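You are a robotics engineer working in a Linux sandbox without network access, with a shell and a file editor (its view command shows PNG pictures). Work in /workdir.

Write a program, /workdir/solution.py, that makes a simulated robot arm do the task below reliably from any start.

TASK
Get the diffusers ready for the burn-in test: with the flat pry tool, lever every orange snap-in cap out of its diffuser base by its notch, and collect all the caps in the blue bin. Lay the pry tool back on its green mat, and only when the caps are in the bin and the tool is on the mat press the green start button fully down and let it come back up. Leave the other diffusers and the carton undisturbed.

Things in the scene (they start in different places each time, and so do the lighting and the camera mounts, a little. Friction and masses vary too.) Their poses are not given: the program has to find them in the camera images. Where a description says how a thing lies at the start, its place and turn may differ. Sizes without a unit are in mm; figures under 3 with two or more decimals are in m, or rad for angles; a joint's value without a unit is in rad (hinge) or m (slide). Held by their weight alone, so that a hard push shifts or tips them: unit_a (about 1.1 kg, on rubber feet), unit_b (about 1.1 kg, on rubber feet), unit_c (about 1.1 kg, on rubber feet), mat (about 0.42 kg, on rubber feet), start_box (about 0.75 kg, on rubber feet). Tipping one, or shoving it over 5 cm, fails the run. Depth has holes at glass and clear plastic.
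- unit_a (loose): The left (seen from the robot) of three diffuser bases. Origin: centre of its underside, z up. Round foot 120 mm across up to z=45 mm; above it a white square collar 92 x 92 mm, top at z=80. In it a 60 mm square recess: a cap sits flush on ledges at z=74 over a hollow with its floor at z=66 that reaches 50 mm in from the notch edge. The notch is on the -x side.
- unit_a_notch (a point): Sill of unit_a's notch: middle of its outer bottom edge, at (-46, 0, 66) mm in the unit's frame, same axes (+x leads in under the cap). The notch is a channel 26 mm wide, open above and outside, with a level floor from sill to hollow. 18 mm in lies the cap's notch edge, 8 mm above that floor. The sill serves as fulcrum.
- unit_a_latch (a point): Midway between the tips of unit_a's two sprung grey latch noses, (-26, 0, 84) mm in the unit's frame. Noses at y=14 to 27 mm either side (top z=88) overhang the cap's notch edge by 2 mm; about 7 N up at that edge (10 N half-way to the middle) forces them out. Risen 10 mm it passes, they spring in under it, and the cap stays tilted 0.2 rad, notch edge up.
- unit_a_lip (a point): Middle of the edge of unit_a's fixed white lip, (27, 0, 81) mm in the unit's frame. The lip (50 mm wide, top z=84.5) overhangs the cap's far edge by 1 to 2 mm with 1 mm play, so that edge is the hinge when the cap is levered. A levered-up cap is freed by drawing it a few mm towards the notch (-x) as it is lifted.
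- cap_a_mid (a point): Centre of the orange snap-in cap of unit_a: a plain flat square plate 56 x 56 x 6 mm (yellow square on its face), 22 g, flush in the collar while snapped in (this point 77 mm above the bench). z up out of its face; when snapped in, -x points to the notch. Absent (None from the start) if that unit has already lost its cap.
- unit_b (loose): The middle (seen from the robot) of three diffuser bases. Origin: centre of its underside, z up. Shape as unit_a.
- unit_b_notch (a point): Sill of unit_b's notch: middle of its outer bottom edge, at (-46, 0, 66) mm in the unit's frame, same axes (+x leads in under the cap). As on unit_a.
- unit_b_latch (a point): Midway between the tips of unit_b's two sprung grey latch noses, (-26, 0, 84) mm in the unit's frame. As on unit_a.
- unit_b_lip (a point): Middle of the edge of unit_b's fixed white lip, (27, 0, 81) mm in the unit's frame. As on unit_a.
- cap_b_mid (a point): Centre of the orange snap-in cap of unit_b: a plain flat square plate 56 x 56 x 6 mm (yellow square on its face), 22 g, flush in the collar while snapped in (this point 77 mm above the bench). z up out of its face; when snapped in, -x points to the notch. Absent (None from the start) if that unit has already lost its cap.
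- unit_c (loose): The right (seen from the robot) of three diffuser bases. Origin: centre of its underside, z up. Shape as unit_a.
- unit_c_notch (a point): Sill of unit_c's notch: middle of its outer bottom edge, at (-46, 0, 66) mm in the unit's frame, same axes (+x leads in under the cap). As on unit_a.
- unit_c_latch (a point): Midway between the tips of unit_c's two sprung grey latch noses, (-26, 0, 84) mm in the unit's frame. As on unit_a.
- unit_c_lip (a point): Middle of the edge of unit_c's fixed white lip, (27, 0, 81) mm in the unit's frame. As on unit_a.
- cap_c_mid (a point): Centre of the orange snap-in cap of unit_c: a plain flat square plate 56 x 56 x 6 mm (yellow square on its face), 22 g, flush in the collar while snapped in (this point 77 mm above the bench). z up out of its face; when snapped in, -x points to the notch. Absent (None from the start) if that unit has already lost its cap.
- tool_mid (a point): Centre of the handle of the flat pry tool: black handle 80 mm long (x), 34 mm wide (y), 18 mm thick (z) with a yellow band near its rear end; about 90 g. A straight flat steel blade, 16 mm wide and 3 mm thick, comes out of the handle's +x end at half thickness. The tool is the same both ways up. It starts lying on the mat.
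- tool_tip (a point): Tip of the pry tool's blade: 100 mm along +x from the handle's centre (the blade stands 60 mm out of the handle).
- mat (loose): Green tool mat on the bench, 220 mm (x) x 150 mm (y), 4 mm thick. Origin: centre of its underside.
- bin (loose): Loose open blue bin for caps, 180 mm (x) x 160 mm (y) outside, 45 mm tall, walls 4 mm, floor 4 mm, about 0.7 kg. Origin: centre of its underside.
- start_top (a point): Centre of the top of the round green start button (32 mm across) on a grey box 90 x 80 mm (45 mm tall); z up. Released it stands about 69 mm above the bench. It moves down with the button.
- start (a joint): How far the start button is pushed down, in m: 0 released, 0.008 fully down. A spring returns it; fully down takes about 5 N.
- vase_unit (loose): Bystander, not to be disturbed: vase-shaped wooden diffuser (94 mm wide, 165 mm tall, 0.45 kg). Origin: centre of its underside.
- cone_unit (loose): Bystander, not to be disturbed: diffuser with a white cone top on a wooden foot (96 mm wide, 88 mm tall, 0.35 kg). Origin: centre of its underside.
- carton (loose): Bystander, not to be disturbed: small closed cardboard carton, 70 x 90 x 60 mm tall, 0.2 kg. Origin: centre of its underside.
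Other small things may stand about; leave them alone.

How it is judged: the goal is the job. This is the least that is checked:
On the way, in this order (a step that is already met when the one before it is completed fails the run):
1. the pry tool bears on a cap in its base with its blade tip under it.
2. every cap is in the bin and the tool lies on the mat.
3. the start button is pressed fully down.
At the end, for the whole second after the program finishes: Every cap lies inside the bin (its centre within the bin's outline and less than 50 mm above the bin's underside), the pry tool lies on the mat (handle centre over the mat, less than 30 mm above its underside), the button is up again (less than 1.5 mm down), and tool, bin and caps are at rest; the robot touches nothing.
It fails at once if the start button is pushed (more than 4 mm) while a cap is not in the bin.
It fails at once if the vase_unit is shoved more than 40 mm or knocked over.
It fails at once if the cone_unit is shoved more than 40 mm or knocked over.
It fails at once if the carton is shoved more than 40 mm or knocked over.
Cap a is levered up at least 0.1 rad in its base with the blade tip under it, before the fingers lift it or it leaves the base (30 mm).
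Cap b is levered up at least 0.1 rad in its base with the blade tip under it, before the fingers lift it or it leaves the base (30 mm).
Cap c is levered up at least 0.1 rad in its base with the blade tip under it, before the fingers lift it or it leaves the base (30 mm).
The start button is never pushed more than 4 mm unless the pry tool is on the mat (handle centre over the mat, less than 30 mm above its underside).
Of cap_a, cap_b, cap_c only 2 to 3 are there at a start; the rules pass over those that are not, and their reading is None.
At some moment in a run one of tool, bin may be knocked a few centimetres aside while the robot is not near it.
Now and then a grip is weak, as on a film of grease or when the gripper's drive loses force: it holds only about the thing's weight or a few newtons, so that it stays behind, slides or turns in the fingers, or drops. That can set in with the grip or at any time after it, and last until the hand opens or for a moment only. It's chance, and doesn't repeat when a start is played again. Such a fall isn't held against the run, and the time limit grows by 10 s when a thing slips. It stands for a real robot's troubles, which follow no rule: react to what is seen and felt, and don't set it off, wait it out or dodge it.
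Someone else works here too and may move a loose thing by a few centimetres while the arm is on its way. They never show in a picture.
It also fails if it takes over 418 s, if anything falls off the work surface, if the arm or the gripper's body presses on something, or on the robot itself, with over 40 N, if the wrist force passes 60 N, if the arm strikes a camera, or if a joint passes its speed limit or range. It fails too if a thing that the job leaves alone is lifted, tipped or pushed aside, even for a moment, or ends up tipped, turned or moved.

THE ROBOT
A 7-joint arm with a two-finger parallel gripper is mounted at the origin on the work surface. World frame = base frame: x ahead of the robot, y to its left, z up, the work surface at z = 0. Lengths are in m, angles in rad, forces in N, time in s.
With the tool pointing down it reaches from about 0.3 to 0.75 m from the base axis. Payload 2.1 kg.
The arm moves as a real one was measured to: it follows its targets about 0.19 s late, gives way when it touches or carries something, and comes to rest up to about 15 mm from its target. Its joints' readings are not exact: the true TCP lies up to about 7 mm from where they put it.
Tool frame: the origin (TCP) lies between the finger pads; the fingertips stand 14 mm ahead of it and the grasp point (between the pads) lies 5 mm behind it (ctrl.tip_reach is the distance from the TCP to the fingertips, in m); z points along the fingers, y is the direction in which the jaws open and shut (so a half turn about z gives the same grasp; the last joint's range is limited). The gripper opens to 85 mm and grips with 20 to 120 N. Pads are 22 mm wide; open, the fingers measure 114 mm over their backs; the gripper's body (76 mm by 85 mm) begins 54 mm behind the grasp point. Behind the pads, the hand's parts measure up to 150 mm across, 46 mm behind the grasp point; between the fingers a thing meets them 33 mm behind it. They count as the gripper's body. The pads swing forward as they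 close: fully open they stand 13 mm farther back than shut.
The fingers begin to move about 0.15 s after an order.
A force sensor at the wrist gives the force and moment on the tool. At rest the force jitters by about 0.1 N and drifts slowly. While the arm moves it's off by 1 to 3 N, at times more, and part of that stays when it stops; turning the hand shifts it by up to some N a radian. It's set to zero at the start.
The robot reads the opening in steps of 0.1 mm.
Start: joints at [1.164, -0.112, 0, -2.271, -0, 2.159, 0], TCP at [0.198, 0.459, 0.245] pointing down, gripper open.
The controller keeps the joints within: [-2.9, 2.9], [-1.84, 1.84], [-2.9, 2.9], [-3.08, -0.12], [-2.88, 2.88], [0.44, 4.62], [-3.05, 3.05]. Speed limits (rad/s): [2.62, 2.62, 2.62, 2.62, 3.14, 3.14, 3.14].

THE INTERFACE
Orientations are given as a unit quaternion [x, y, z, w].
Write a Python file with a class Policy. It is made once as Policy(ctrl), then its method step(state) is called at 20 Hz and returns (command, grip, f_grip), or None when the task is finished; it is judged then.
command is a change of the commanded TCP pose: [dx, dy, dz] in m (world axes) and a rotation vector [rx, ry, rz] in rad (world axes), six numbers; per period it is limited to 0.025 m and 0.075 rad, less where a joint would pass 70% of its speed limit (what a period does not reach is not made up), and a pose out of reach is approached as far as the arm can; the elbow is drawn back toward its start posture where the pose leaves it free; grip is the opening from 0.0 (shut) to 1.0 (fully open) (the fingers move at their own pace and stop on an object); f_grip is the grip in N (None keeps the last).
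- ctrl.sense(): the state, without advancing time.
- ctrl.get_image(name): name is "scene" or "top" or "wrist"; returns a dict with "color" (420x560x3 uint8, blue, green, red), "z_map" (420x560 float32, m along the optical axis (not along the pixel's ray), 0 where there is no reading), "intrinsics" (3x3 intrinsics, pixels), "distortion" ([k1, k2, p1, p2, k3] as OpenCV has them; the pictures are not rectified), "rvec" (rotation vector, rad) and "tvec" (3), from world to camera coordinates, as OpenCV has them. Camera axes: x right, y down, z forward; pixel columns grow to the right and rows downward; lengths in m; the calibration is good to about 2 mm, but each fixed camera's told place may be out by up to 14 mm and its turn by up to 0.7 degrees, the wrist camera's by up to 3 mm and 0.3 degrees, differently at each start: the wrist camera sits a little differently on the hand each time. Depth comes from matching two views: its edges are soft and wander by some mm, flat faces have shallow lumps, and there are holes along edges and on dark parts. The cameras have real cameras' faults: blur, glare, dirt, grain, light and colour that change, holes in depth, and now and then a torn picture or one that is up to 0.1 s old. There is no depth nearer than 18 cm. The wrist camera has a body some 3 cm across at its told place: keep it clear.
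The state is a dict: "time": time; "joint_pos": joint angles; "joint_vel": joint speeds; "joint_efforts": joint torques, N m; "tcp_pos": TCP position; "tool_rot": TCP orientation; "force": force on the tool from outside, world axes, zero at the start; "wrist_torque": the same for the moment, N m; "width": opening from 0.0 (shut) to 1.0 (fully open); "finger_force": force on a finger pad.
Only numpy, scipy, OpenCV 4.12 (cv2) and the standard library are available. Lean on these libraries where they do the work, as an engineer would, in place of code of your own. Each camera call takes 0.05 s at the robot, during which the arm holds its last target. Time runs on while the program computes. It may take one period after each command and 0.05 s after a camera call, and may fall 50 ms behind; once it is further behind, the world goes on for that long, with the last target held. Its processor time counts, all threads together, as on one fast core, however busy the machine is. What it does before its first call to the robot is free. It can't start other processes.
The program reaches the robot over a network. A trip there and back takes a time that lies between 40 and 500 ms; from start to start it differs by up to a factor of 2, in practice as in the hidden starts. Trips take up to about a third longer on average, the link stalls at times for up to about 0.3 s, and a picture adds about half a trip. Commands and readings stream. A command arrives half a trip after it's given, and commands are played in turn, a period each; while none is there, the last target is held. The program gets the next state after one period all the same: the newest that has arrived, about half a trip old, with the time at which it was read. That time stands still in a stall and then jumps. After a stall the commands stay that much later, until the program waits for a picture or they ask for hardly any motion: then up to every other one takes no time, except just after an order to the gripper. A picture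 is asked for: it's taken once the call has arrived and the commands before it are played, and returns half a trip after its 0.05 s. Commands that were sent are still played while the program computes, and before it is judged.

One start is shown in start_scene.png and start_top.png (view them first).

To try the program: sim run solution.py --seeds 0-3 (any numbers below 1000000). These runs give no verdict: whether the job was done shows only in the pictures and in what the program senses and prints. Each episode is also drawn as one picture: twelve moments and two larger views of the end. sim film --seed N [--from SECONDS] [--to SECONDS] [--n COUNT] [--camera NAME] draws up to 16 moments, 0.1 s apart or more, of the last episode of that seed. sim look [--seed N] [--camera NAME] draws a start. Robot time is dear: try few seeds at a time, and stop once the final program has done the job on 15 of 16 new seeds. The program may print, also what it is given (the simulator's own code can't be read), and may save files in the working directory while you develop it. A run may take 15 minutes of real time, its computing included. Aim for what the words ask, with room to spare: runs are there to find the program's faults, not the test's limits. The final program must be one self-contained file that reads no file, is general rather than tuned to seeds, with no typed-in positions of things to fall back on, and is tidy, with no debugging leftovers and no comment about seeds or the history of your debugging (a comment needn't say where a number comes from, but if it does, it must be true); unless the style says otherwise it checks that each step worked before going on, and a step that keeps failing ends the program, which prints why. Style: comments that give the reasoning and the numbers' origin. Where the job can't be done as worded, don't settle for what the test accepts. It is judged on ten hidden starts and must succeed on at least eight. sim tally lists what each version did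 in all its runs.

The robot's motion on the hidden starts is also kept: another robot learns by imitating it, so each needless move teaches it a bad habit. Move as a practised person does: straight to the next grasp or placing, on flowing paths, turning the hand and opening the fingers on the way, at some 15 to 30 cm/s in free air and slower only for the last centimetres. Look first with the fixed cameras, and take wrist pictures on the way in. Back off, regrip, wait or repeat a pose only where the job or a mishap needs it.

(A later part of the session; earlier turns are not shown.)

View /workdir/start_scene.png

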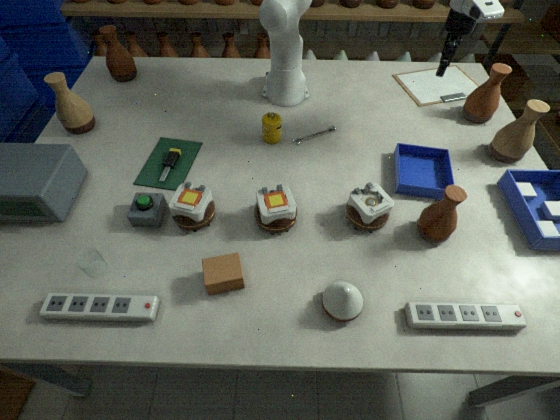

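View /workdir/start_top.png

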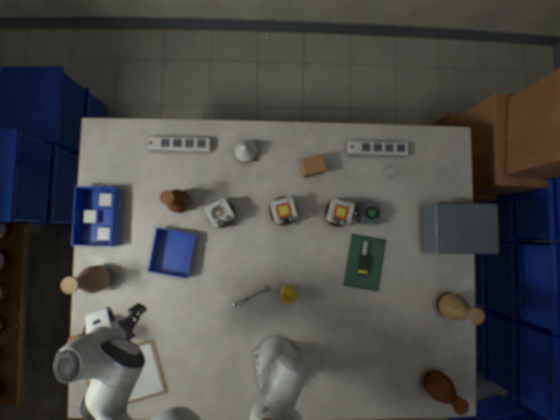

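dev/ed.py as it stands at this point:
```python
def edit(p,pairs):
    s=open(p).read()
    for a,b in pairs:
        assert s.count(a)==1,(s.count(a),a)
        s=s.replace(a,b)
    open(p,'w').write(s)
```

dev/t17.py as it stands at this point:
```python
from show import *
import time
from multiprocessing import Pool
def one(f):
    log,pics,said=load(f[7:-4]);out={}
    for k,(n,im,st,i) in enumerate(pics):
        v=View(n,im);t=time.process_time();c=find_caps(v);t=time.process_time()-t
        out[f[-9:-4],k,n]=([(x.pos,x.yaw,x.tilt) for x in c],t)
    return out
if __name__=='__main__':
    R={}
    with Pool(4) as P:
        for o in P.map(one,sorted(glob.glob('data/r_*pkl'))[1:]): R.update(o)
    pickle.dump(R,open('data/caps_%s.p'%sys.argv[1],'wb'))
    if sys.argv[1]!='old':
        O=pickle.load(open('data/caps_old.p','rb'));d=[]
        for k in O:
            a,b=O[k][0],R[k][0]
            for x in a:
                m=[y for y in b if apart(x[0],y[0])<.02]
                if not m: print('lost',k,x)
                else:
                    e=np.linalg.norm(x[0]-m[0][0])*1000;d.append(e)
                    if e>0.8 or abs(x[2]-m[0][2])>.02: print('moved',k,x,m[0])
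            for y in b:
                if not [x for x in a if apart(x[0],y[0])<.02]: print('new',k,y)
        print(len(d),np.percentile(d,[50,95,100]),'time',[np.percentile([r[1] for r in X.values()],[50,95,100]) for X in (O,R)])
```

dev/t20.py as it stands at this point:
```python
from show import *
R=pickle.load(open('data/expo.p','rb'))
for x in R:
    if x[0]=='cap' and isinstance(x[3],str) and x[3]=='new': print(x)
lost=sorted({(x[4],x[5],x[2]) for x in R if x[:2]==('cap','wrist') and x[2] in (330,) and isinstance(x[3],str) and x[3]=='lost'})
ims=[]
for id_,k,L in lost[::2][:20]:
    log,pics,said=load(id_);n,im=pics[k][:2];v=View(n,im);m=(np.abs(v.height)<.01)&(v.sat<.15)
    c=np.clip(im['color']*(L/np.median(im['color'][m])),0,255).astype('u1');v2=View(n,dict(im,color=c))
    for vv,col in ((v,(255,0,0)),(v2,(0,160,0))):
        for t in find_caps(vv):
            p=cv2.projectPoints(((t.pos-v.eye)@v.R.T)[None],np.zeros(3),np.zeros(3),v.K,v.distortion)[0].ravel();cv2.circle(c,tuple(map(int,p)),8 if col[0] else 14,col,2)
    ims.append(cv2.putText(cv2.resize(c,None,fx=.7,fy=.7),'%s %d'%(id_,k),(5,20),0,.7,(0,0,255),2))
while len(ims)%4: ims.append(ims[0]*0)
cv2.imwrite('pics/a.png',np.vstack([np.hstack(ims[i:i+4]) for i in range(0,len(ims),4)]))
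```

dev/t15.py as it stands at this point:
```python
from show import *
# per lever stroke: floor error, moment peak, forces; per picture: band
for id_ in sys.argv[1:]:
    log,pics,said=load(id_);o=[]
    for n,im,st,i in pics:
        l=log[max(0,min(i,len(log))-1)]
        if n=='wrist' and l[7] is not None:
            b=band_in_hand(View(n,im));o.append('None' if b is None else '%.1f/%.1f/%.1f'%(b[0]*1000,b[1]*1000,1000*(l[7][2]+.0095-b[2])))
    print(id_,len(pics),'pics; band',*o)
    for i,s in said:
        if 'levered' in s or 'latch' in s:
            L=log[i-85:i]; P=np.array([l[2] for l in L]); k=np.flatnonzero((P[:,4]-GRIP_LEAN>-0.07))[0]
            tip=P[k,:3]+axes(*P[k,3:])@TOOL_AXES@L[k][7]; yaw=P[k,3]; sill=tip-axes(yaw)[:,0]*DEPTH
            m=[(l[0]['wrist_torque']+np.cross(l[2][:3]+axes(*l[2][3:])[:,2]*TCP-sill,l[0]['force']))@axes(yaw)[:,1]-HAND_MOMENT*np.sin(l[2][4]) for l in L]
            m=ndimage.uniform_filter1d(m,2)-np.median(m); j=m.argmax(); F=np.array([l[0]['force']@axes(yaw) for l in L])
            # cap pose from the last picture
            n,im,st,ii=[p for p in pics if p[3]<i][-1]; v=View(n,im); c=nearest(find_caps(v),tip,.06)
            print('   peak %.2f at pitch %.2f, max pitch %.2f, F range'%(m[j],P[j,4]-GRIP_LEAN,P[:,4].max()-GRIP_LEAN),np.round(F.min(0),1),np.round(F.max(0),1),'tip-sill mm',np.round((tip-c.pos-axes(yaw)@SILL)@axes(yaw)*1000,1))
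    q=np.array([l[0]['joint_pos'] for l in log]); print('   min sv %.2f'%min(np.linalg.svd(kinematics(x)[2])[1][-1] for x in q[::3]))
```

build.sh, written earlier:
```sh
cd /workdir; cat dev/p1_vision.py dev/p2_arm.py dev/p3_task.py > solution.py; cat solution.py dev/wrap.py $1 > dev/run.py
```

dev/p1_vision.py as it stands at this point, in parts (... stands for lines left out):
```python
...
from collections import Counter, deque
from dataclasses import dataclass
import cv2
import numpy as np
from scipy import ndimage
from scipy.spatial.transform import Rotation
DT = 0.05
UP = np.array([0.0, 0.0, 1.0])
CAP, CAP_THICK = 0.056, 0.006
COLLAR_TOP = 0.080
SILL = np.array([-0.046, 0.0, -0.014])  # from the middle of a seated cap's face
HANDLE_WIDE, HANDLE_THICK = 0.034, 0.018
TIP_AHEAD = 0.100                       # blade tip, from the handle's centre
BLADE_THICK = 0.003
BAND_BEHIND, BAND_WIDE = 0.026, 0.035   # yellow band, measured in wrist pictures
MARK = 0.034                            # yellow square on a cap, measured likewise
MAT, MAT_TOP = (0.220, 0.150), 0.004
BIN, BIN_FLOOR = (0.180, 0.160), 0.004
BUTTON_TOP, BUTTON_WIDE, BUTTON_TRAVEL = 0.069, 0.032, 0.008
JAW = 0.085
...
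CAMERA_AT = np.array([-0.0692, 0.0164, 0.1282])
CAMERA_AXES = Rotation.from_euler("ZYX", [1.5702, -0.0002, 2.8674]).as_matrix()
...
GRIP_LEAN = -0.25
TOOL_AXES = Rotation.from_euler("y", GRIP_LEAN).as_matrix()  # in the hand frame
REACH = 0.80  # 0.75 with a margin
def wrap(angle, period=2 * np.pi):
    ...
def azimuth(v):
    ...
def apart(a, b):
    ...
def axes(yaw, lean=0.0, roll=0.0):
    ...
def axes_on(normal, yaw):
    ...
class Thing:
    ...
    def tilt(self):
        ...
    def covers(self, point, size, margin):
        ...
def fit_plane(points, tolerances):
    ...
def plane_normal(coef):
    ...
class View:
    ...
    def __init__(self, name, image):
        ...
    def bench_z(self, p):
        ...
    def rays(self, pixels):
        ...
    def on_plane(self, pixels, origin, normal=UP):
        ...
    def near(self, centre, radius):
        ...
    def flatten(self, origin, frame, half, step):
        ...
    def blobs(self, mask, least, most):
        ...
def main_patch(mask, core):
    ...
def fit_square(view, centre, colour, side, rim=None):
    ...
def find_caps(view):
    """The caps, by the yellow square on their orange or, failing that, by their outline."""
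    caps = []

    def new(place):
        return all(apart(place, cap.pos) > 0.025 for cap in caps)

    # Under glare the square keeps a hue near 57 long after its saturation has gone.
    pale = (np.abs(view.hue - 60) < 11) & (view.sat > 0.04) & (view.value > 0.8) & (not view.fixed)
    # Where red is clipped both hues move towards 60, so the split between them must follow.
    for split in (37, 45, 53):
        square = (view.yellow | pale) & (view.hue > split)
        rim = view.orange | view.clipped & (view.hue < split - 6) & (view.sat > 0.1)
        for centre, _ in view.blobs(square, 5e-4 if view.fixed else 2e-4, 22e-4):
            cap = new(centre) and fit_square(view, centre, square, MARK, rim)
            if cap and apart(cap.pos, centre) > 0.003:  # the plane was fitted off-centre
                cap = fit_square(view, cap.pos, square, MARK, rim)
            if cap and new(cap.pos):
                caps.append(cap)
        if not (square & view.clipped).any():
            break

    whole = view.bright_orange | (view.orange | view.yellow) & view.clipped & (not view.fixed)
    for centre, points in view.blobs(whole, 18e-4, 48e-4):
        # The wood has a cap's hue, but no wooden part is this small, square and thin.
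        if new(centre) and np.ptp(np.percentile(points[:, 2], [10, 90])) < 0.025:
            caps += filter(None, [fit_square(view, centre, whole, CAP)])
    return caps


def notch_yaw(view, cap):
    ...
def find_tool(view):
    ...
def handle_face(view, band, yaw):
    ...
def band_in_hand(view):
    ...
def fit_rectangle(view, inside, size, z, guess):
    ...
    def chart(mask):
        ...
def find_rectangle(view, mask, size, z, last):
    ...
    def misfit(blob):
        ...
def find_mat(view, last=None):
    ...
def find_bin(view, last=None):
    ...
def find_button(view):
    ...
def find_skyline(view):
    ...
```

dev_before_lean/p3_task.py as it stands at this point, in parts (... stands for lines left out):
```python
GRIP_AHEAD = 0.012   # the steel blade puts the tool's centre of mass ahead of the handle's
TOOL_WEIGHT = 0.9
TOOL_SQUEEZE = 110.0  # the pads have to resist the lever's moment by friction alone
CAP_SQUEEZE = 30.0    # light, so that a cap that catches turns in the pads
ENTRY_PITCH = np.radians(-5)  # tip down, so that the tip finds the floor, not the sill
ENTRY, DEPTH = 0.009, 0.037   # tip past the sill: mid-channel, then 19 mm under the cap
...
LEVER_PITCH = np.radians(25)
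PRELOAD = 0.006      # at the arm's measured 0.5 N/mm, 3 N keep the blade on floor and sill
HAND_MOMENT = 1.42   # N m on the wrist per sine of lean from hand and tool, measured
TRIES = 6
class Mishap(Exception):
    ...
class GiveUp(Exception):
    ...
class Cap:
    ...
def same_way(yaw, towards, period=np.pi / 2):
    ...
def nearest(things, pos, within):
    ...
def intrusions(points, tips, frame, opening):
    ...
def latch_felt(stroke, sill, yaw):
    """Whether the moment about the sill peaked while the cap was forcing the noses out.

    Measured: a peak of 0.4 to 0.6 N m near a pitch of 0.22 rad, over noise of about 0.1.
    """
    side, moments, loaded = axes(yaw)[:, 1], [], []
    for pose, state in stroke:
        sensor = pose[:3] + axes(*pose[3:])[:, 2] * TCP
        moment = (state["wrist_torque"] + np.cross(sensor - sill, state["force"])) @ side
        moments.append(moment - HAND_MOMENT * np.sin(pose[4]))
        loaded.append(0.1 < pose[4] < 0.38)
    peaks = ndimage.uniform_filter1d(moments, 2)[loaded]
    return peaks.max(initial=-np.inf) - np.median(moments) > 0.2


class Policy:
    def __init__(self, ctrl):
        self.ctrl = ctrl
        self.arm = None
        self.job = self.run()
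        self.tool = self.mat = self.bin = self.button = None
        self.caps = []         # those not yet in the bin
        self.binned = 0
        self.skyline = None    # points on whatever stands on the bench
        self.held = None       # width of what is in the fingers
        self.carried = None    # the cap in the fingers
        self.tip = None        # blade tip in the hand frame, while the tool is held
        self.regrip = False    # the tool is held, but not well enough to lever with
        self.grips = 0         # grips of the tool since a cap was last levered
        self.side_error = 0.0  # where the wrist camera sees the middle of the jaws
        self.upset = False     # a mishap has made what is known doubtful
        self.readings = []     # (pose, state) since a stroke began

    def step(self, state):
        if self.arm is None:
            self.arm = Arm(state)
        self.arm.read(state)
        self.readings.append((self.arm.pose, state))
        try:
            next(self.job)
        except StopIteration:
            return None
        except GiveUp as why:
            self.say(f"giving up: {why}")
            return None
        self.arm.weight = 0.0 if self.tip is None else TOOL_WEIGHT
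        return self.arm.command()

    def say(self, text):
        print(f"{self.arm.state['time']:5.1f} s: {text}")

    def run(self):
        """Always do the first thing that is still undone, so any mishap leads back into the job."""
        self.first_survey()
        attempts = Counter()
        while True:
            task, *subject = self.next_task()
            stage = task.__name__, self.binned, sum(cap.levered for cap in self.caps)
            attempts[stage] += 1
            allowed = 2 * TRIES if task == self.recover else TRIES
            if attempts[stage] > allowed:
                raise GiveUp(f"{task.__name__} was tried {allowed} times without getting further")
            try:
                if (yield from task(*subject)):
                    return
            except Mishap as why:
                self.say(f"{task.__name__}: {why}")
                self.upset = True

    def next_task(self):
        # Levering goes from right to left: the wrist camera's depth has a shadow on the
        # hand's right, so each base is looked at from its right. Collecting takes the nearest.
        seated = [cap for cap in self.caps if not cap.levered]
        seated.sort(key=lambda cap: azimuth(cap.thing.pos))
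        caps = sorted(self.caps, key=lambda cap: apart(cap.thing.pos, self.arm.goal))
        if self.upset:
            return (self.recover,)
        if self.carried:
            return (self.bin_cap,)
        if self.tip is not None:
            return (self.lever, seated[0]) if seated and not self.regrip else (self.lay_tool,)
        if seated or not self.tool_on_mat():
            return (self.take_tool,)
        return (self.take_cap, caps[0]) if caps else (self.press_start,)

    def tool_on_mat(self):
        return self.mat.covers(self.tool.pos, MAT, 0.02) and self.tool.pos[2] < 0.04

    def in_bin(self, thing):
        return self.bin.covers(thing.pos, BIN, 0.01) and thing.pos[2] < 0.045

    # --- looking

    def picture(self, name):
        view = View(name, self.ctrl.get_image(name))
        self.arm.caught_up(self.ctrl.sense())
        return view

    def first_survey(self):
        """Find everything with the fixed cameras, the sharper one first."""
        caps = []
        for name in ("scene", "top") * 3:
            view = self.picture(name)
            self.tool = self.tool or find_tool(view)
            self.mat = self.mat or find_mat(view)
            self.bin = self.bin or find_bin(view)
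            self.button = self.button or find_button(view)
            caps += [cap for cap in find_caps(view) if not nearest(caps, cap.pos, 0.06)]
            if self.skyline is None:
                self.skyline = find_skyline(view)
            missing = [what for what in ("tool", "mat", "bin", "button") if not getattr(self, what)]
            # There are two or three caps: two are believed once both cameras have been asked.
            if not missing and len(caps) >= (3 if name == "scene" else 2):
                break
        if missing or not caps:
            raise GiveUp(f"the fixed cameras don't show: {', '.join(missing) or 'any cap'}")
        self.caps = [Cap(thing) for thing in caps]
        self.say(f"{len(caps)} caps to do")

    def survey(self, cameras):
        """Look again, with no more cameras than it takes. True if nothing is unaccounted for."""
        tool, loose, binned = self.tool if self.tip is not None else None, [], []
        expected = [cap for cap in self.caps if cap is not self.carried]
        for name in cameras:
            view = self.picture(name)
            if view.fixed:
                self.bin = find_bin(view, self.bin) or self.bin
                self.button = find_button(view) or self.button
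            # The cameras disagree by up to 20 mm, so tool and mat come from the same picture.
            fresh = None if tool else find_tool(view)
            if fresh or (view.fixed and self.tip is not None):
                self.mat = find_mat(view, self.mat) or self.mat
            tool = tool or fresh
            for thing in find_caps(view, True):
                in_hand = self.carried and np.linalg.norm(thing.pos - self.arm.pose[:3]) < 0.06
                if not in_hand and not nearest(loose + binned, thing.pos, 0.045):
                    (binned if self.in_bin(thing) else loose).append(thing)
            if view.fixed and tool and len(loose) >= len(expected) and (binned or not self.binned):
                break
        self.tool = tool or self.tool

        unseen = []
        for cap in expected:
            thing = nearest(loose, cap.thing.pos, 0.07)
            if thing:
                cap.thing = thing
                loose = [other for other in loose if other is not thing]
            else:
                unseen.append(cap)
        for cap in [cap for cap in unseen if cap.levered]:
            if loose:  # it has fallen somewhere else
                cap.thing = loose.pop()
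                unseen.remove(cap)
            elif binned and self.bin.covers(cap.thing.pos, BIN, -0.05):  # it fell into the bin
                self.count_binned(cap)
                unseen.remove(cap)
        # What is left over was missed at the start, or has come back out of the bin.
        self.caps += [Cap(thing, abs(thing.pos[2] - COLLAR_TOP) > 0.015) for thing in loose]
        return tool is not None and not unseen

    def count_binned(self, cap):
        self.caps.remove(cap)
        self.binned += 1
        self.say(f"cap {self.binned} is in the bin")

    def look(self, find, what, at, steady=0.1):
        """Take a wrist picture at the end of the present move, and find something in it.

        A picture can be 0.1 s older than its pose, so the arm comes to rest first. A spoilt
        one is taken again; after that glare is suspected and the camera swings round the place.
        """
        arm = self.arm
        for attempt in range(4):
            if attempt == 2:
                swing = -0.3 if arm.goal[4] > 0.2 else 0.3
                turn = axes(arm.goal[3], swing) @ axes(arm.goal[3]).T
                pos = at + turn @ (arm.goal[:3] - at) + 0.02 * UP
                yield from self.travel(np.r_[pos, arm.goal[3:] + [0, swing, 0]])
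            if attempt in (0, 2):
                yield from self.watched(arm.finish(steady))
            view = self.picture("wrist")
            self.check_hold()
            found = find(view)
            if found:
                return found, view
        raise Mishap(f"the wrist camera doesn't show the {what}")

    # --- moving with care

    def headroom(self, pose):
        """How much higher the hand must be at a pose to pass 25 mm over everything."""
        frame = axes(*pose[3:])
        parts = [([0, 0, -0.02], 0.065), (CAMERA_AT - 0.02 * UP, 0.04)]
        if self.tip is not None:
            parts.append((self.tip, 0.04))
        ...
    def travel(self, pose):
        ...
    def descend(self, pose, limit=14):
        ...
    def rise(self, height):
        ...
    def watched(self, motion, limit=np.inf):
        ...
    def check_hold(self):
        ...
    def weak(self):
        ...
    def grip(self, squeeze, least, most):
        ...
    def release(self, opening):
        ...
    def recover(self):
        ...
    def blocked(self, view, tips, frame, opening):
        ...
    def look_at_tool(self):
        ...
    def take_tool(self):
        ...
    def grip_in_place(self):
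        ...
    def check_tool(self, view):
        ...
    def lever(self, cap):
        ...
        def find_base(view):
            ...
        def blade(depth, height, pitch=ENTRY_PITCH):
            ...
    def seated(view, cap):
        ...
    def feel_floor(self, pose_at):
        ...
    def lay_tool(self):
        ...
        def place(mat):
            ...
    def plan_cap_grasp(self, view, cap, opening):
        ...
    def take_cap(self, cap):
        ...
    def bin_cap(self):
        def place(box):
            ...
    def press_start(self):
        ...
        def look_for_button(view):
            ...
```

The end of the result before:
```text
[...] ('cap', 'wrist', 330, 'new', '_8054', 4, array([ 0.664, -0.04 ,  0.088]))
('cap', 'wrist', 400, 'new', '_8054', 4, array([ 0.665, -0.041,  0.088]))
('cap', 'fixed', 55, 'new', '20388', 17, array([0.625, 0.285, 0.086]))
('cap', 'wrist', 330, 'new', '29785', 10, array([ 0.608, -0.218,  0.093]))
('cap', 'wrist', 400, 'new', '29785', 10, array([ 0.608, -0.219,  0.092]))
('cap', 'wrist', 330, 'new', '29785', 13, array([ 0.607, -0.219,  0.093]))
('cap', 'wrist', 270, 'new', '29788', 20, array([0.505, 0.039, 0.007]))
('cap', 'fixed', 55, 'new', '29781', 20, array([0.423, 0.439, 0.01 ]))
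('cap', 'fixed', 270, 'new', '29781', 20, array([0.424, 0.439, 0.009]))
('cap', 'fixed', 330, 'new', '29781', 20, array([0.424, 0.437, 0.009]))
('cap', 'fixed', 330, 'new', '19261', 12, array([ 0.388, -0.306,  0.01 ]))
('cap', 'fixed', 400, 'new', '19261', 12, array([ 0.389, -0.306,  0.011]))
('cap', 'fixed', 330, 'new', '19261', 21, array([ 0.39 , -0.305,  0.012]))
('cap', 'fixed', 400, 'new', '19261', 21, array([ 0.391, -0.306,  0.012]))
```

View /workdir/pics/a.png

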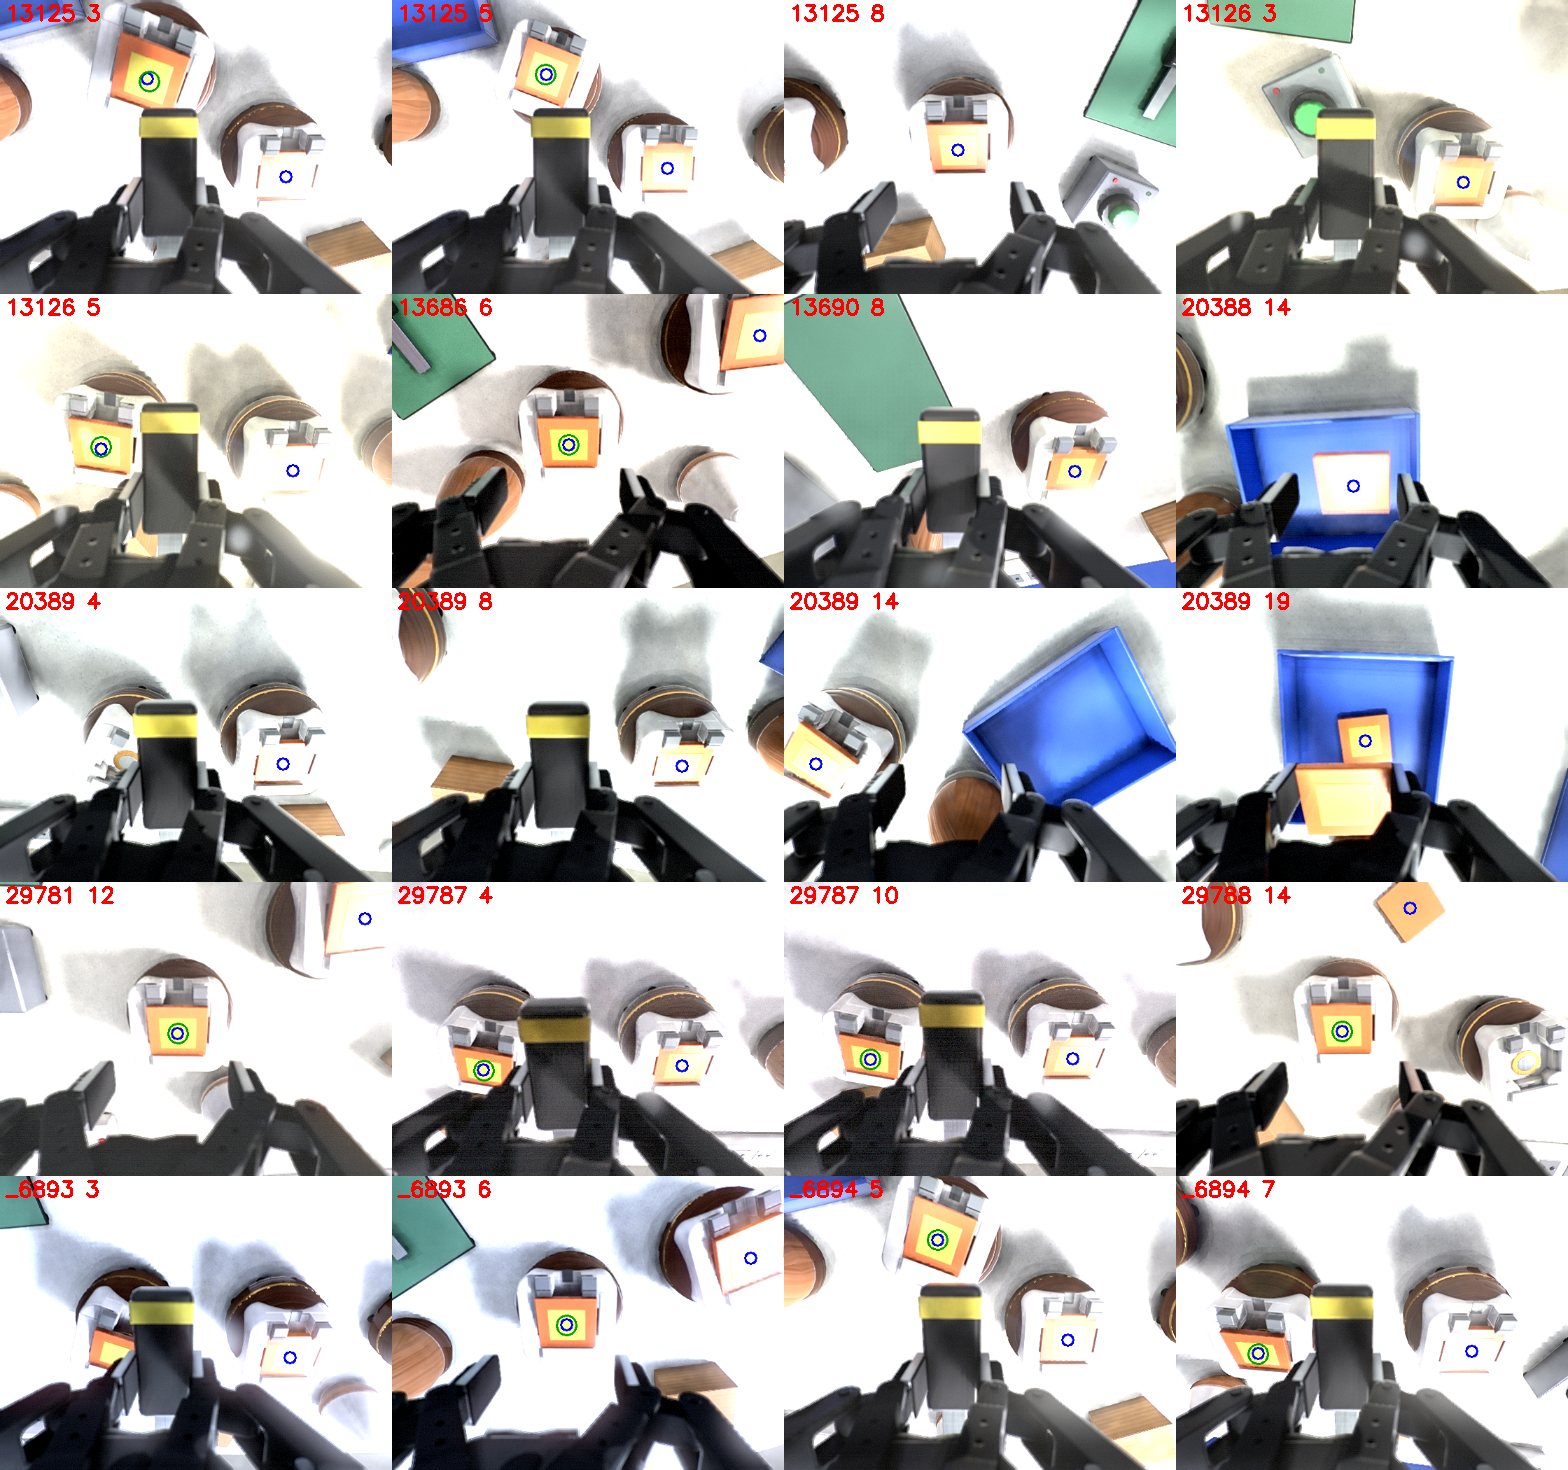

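```bash
cd /workdir && python3 - <<'E'
import sys; sys.path.insert(0,'dev')
from ed import edit
edit('dev/p1_vision.py',[
('''    whole = view.bright_orange | (view.orange | view.yellow) & view.clipped & (not view.fixed)
''','''    whole = view.bright_orange
    if not view.fixed:
        whole = whole | view.clipped & (view.hue < 75) & (view.sat > 0.1)
'''),
('''    pale = (np.abs(view.hue - 60) < 11) & (view.sat > 0.04) & (view.value > 0.8) & (not view.fixed)
''','''    yellow = view.yellow
    if not view.fixed:
        yellow = yellow | (np.abs(view.hue - 60) < 11) & (view.sat > 0.04) & (view.value > 0.8)
'''),
("square = (view.yellow | pale) & (view.hue > split)","square = yellow & (view.hue > split)"),
])
p='dev/p3_task.py'; s=open(p).read()
old=s[s.index('    def look(self'):s.index('    # --- moving with care')]
new='''    def look(self, find, what, at, steady=0.1):
        """Take a wrist picture at the end of the present move, and find something in it.

        A picture can be 0.1 s older than its pose, so the arm comes to rest first. A spoilt
        one is taken again; after that glare is suspected and the camera swings round the place.
        """
        arm = self.arm
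        start = arm.goal
        # Leaning back close in, or forward far out, nears a singular posture, so it comes last.
        first = 0.3 if start[4] < 0 or np.hypot(*start[:2]) > 0.6 else -0.3
        for swing in (0.0, first, -first):
            if swing:
                turn = axes(start[3], swing) @ axes(start[3]).T
                pos = at + turn @ (start[:3] - at) + 0.02 * UP
                yield from self.travel(np.r_[pos, start[3:] + [0, swing, 0]])
            yield from self.watched(arm.finish(steady))
            for _ in range(1 if swing else 2):
                view = self.picture("wrist")
                self.check_hold()
                found = find(view)
                if found:
                    return found, view
        raise Mishap(f"the wrist camera doesn't show the {what}")

'''
edit(p,[(old,new)])
E
sh dev/build.sh; python3 dev/t17.py new; OMP_NUM_THREADS=1 OPENBLAS_NUM_THREADS=1 timeout 3000 python3 dev/t18.py | head -2; python3 dev/t20.py | grep wrist; python3 dev/t15.py 19261; python3 dev/show.py 19261 10 18
```

View /workdir/pics/b.png

```text
lost ('20388', 0, 'scene') (array([-0.7559,  0.1466,  0.0774]), np.float64(0.5011881798862001), 0.0)
new ('20388', 14, 'wrist') (array([0.4519, 0.4226, 0.0938]), np.float64(-0.2803591206400312), 0.22542903372250345)
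lost ('29785', 0, 'scene') (array([0.0978, 0.7059, 0.186 ]), np.float64(0.6852918399301482), 0.0)
lost ('29785', 7, 'wrist') (array([ 0.6119, -0.2185,  0.0897]), np.float64(-0.4313217762417411), 0.19116444605143787)
new ('29787', 13, 'wrist') (array([ 0.4564, -0.0737,  0.0059]), np.float64(0.43857061444823375), 0.01719959750077108)
lost ('_6892', 0, 'scene') (array([0.0978, 0.7059, 0.186 ]), np.float64(0.6852918399301482), 0.0)
new ('_6894', 6, 'wrist') (array([0.5509, 0.1778, 0.086 ]), np.float64(0.25488033543024496), 0.011955442967209913)
new ('_6894', 7, 'wrist') (array([0.5505, 0.178 , 0.0859]), np.float64(0.3047535819965478), 0.010878396157088467)
new ('13125', 3, 'wrist') (array([ 0.6036, -0.0239,  0.0861]), np.float64(0.14929733018642502), 0.01259534979314486)
new ('13125', 4, 'wrist') (array([ 0.6033, -0.0241,  0.0861]), np.float64(0.17559513677658417), 0.009670519599888983)
403 [0.    0.    0.165] time [array([0.0081, 0.0167, 0.05  ]), array([0.0096, 0.0288, 0.1029])]
cap    fixed  | 55: n200 lost  1 new 4 e95 1.0 | 100: n197 lost  0 new 1 e95 0.7 | 270: n197 lost  2 new 1 e95 2.1 | 330: n199 lost 39 new 3 e95 2.7 | 400: n198 lost138 new 2 e95 3.8
cap    wrist  | 55: n242 lost  3 new 0 e95 0.2 | 100: n242 lost  2 new 0 e95 0.1 | 270: n243 lost 20 new 1 e95 0.8 | 330: n248 lost 34 new 6 e95 1.7 | 400: n244 lost 69 new 2 e95 2.4
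('cap', 'wrist', 330, 'new', '_8054', 4, array([ 0.664, -0.04 ,  0.088]))
('cap', 'wrist', 400, 'new', '_8054', 4, array([ 0.665, -0.041,  0.088]))
('cap', 'wrist', 330, 'new', '29785', 10, array([ 0.608, -0.218,  0.093]))
('cap', 'wrist', 400, 'new', '29785', 10, array([ 0.608, -0.219,  0.092]))
('cap', 'wrist', 330, 'new', '29785', 13, array([ 0.607, -0.219,  0.093]))
('cap', 'wrist', 270, 'new', '29788', 20, array([0.505, 0.039, 0.007]))
('cap', 'wrist', 330, 'new', '29788', 20, array([0.505, 0.038, 0.007]))
('cap', 'wrist', 330, 'new', '_6893', 2, array([ 0.771, -0.119,  0.064]))
('cap', 'wrist', 330, 'new', '19259', 15, array([0.379, 0.225, 0.008]))
19261 31 pics; band -40.2/0.2/-0.5 -37.2/0.1/-12.9 -37.1/0.1/-15.5 -40.7/0.7/-0.5 -40.8/0.6/-2.9 -40.9/0.4/-1.1 -40.8/0.6/-3.7
   peak 0.41 at pitch 0.35, max pitch 0.43, F range [-2.8 -0.7 -1.6] [1.3 0.5 5.2] tip-sill mm [35.2  1.1  1. ]
   peak 0.64 at pitch 0.23, max pitch 0.43, F range [-2.6 -0.7 -1.4] [0.8 0.7 5. ] tip-sill mm [36.7 -0.5  0.7]
   peak 0.34 at pitch 0.28, max pitch 0.43, F range [-1.6 -0.8  0.1] [0.6 0.5 4.1] tip-sill mm [35.5  1.2 -3.2]
   min sv 0.13
```

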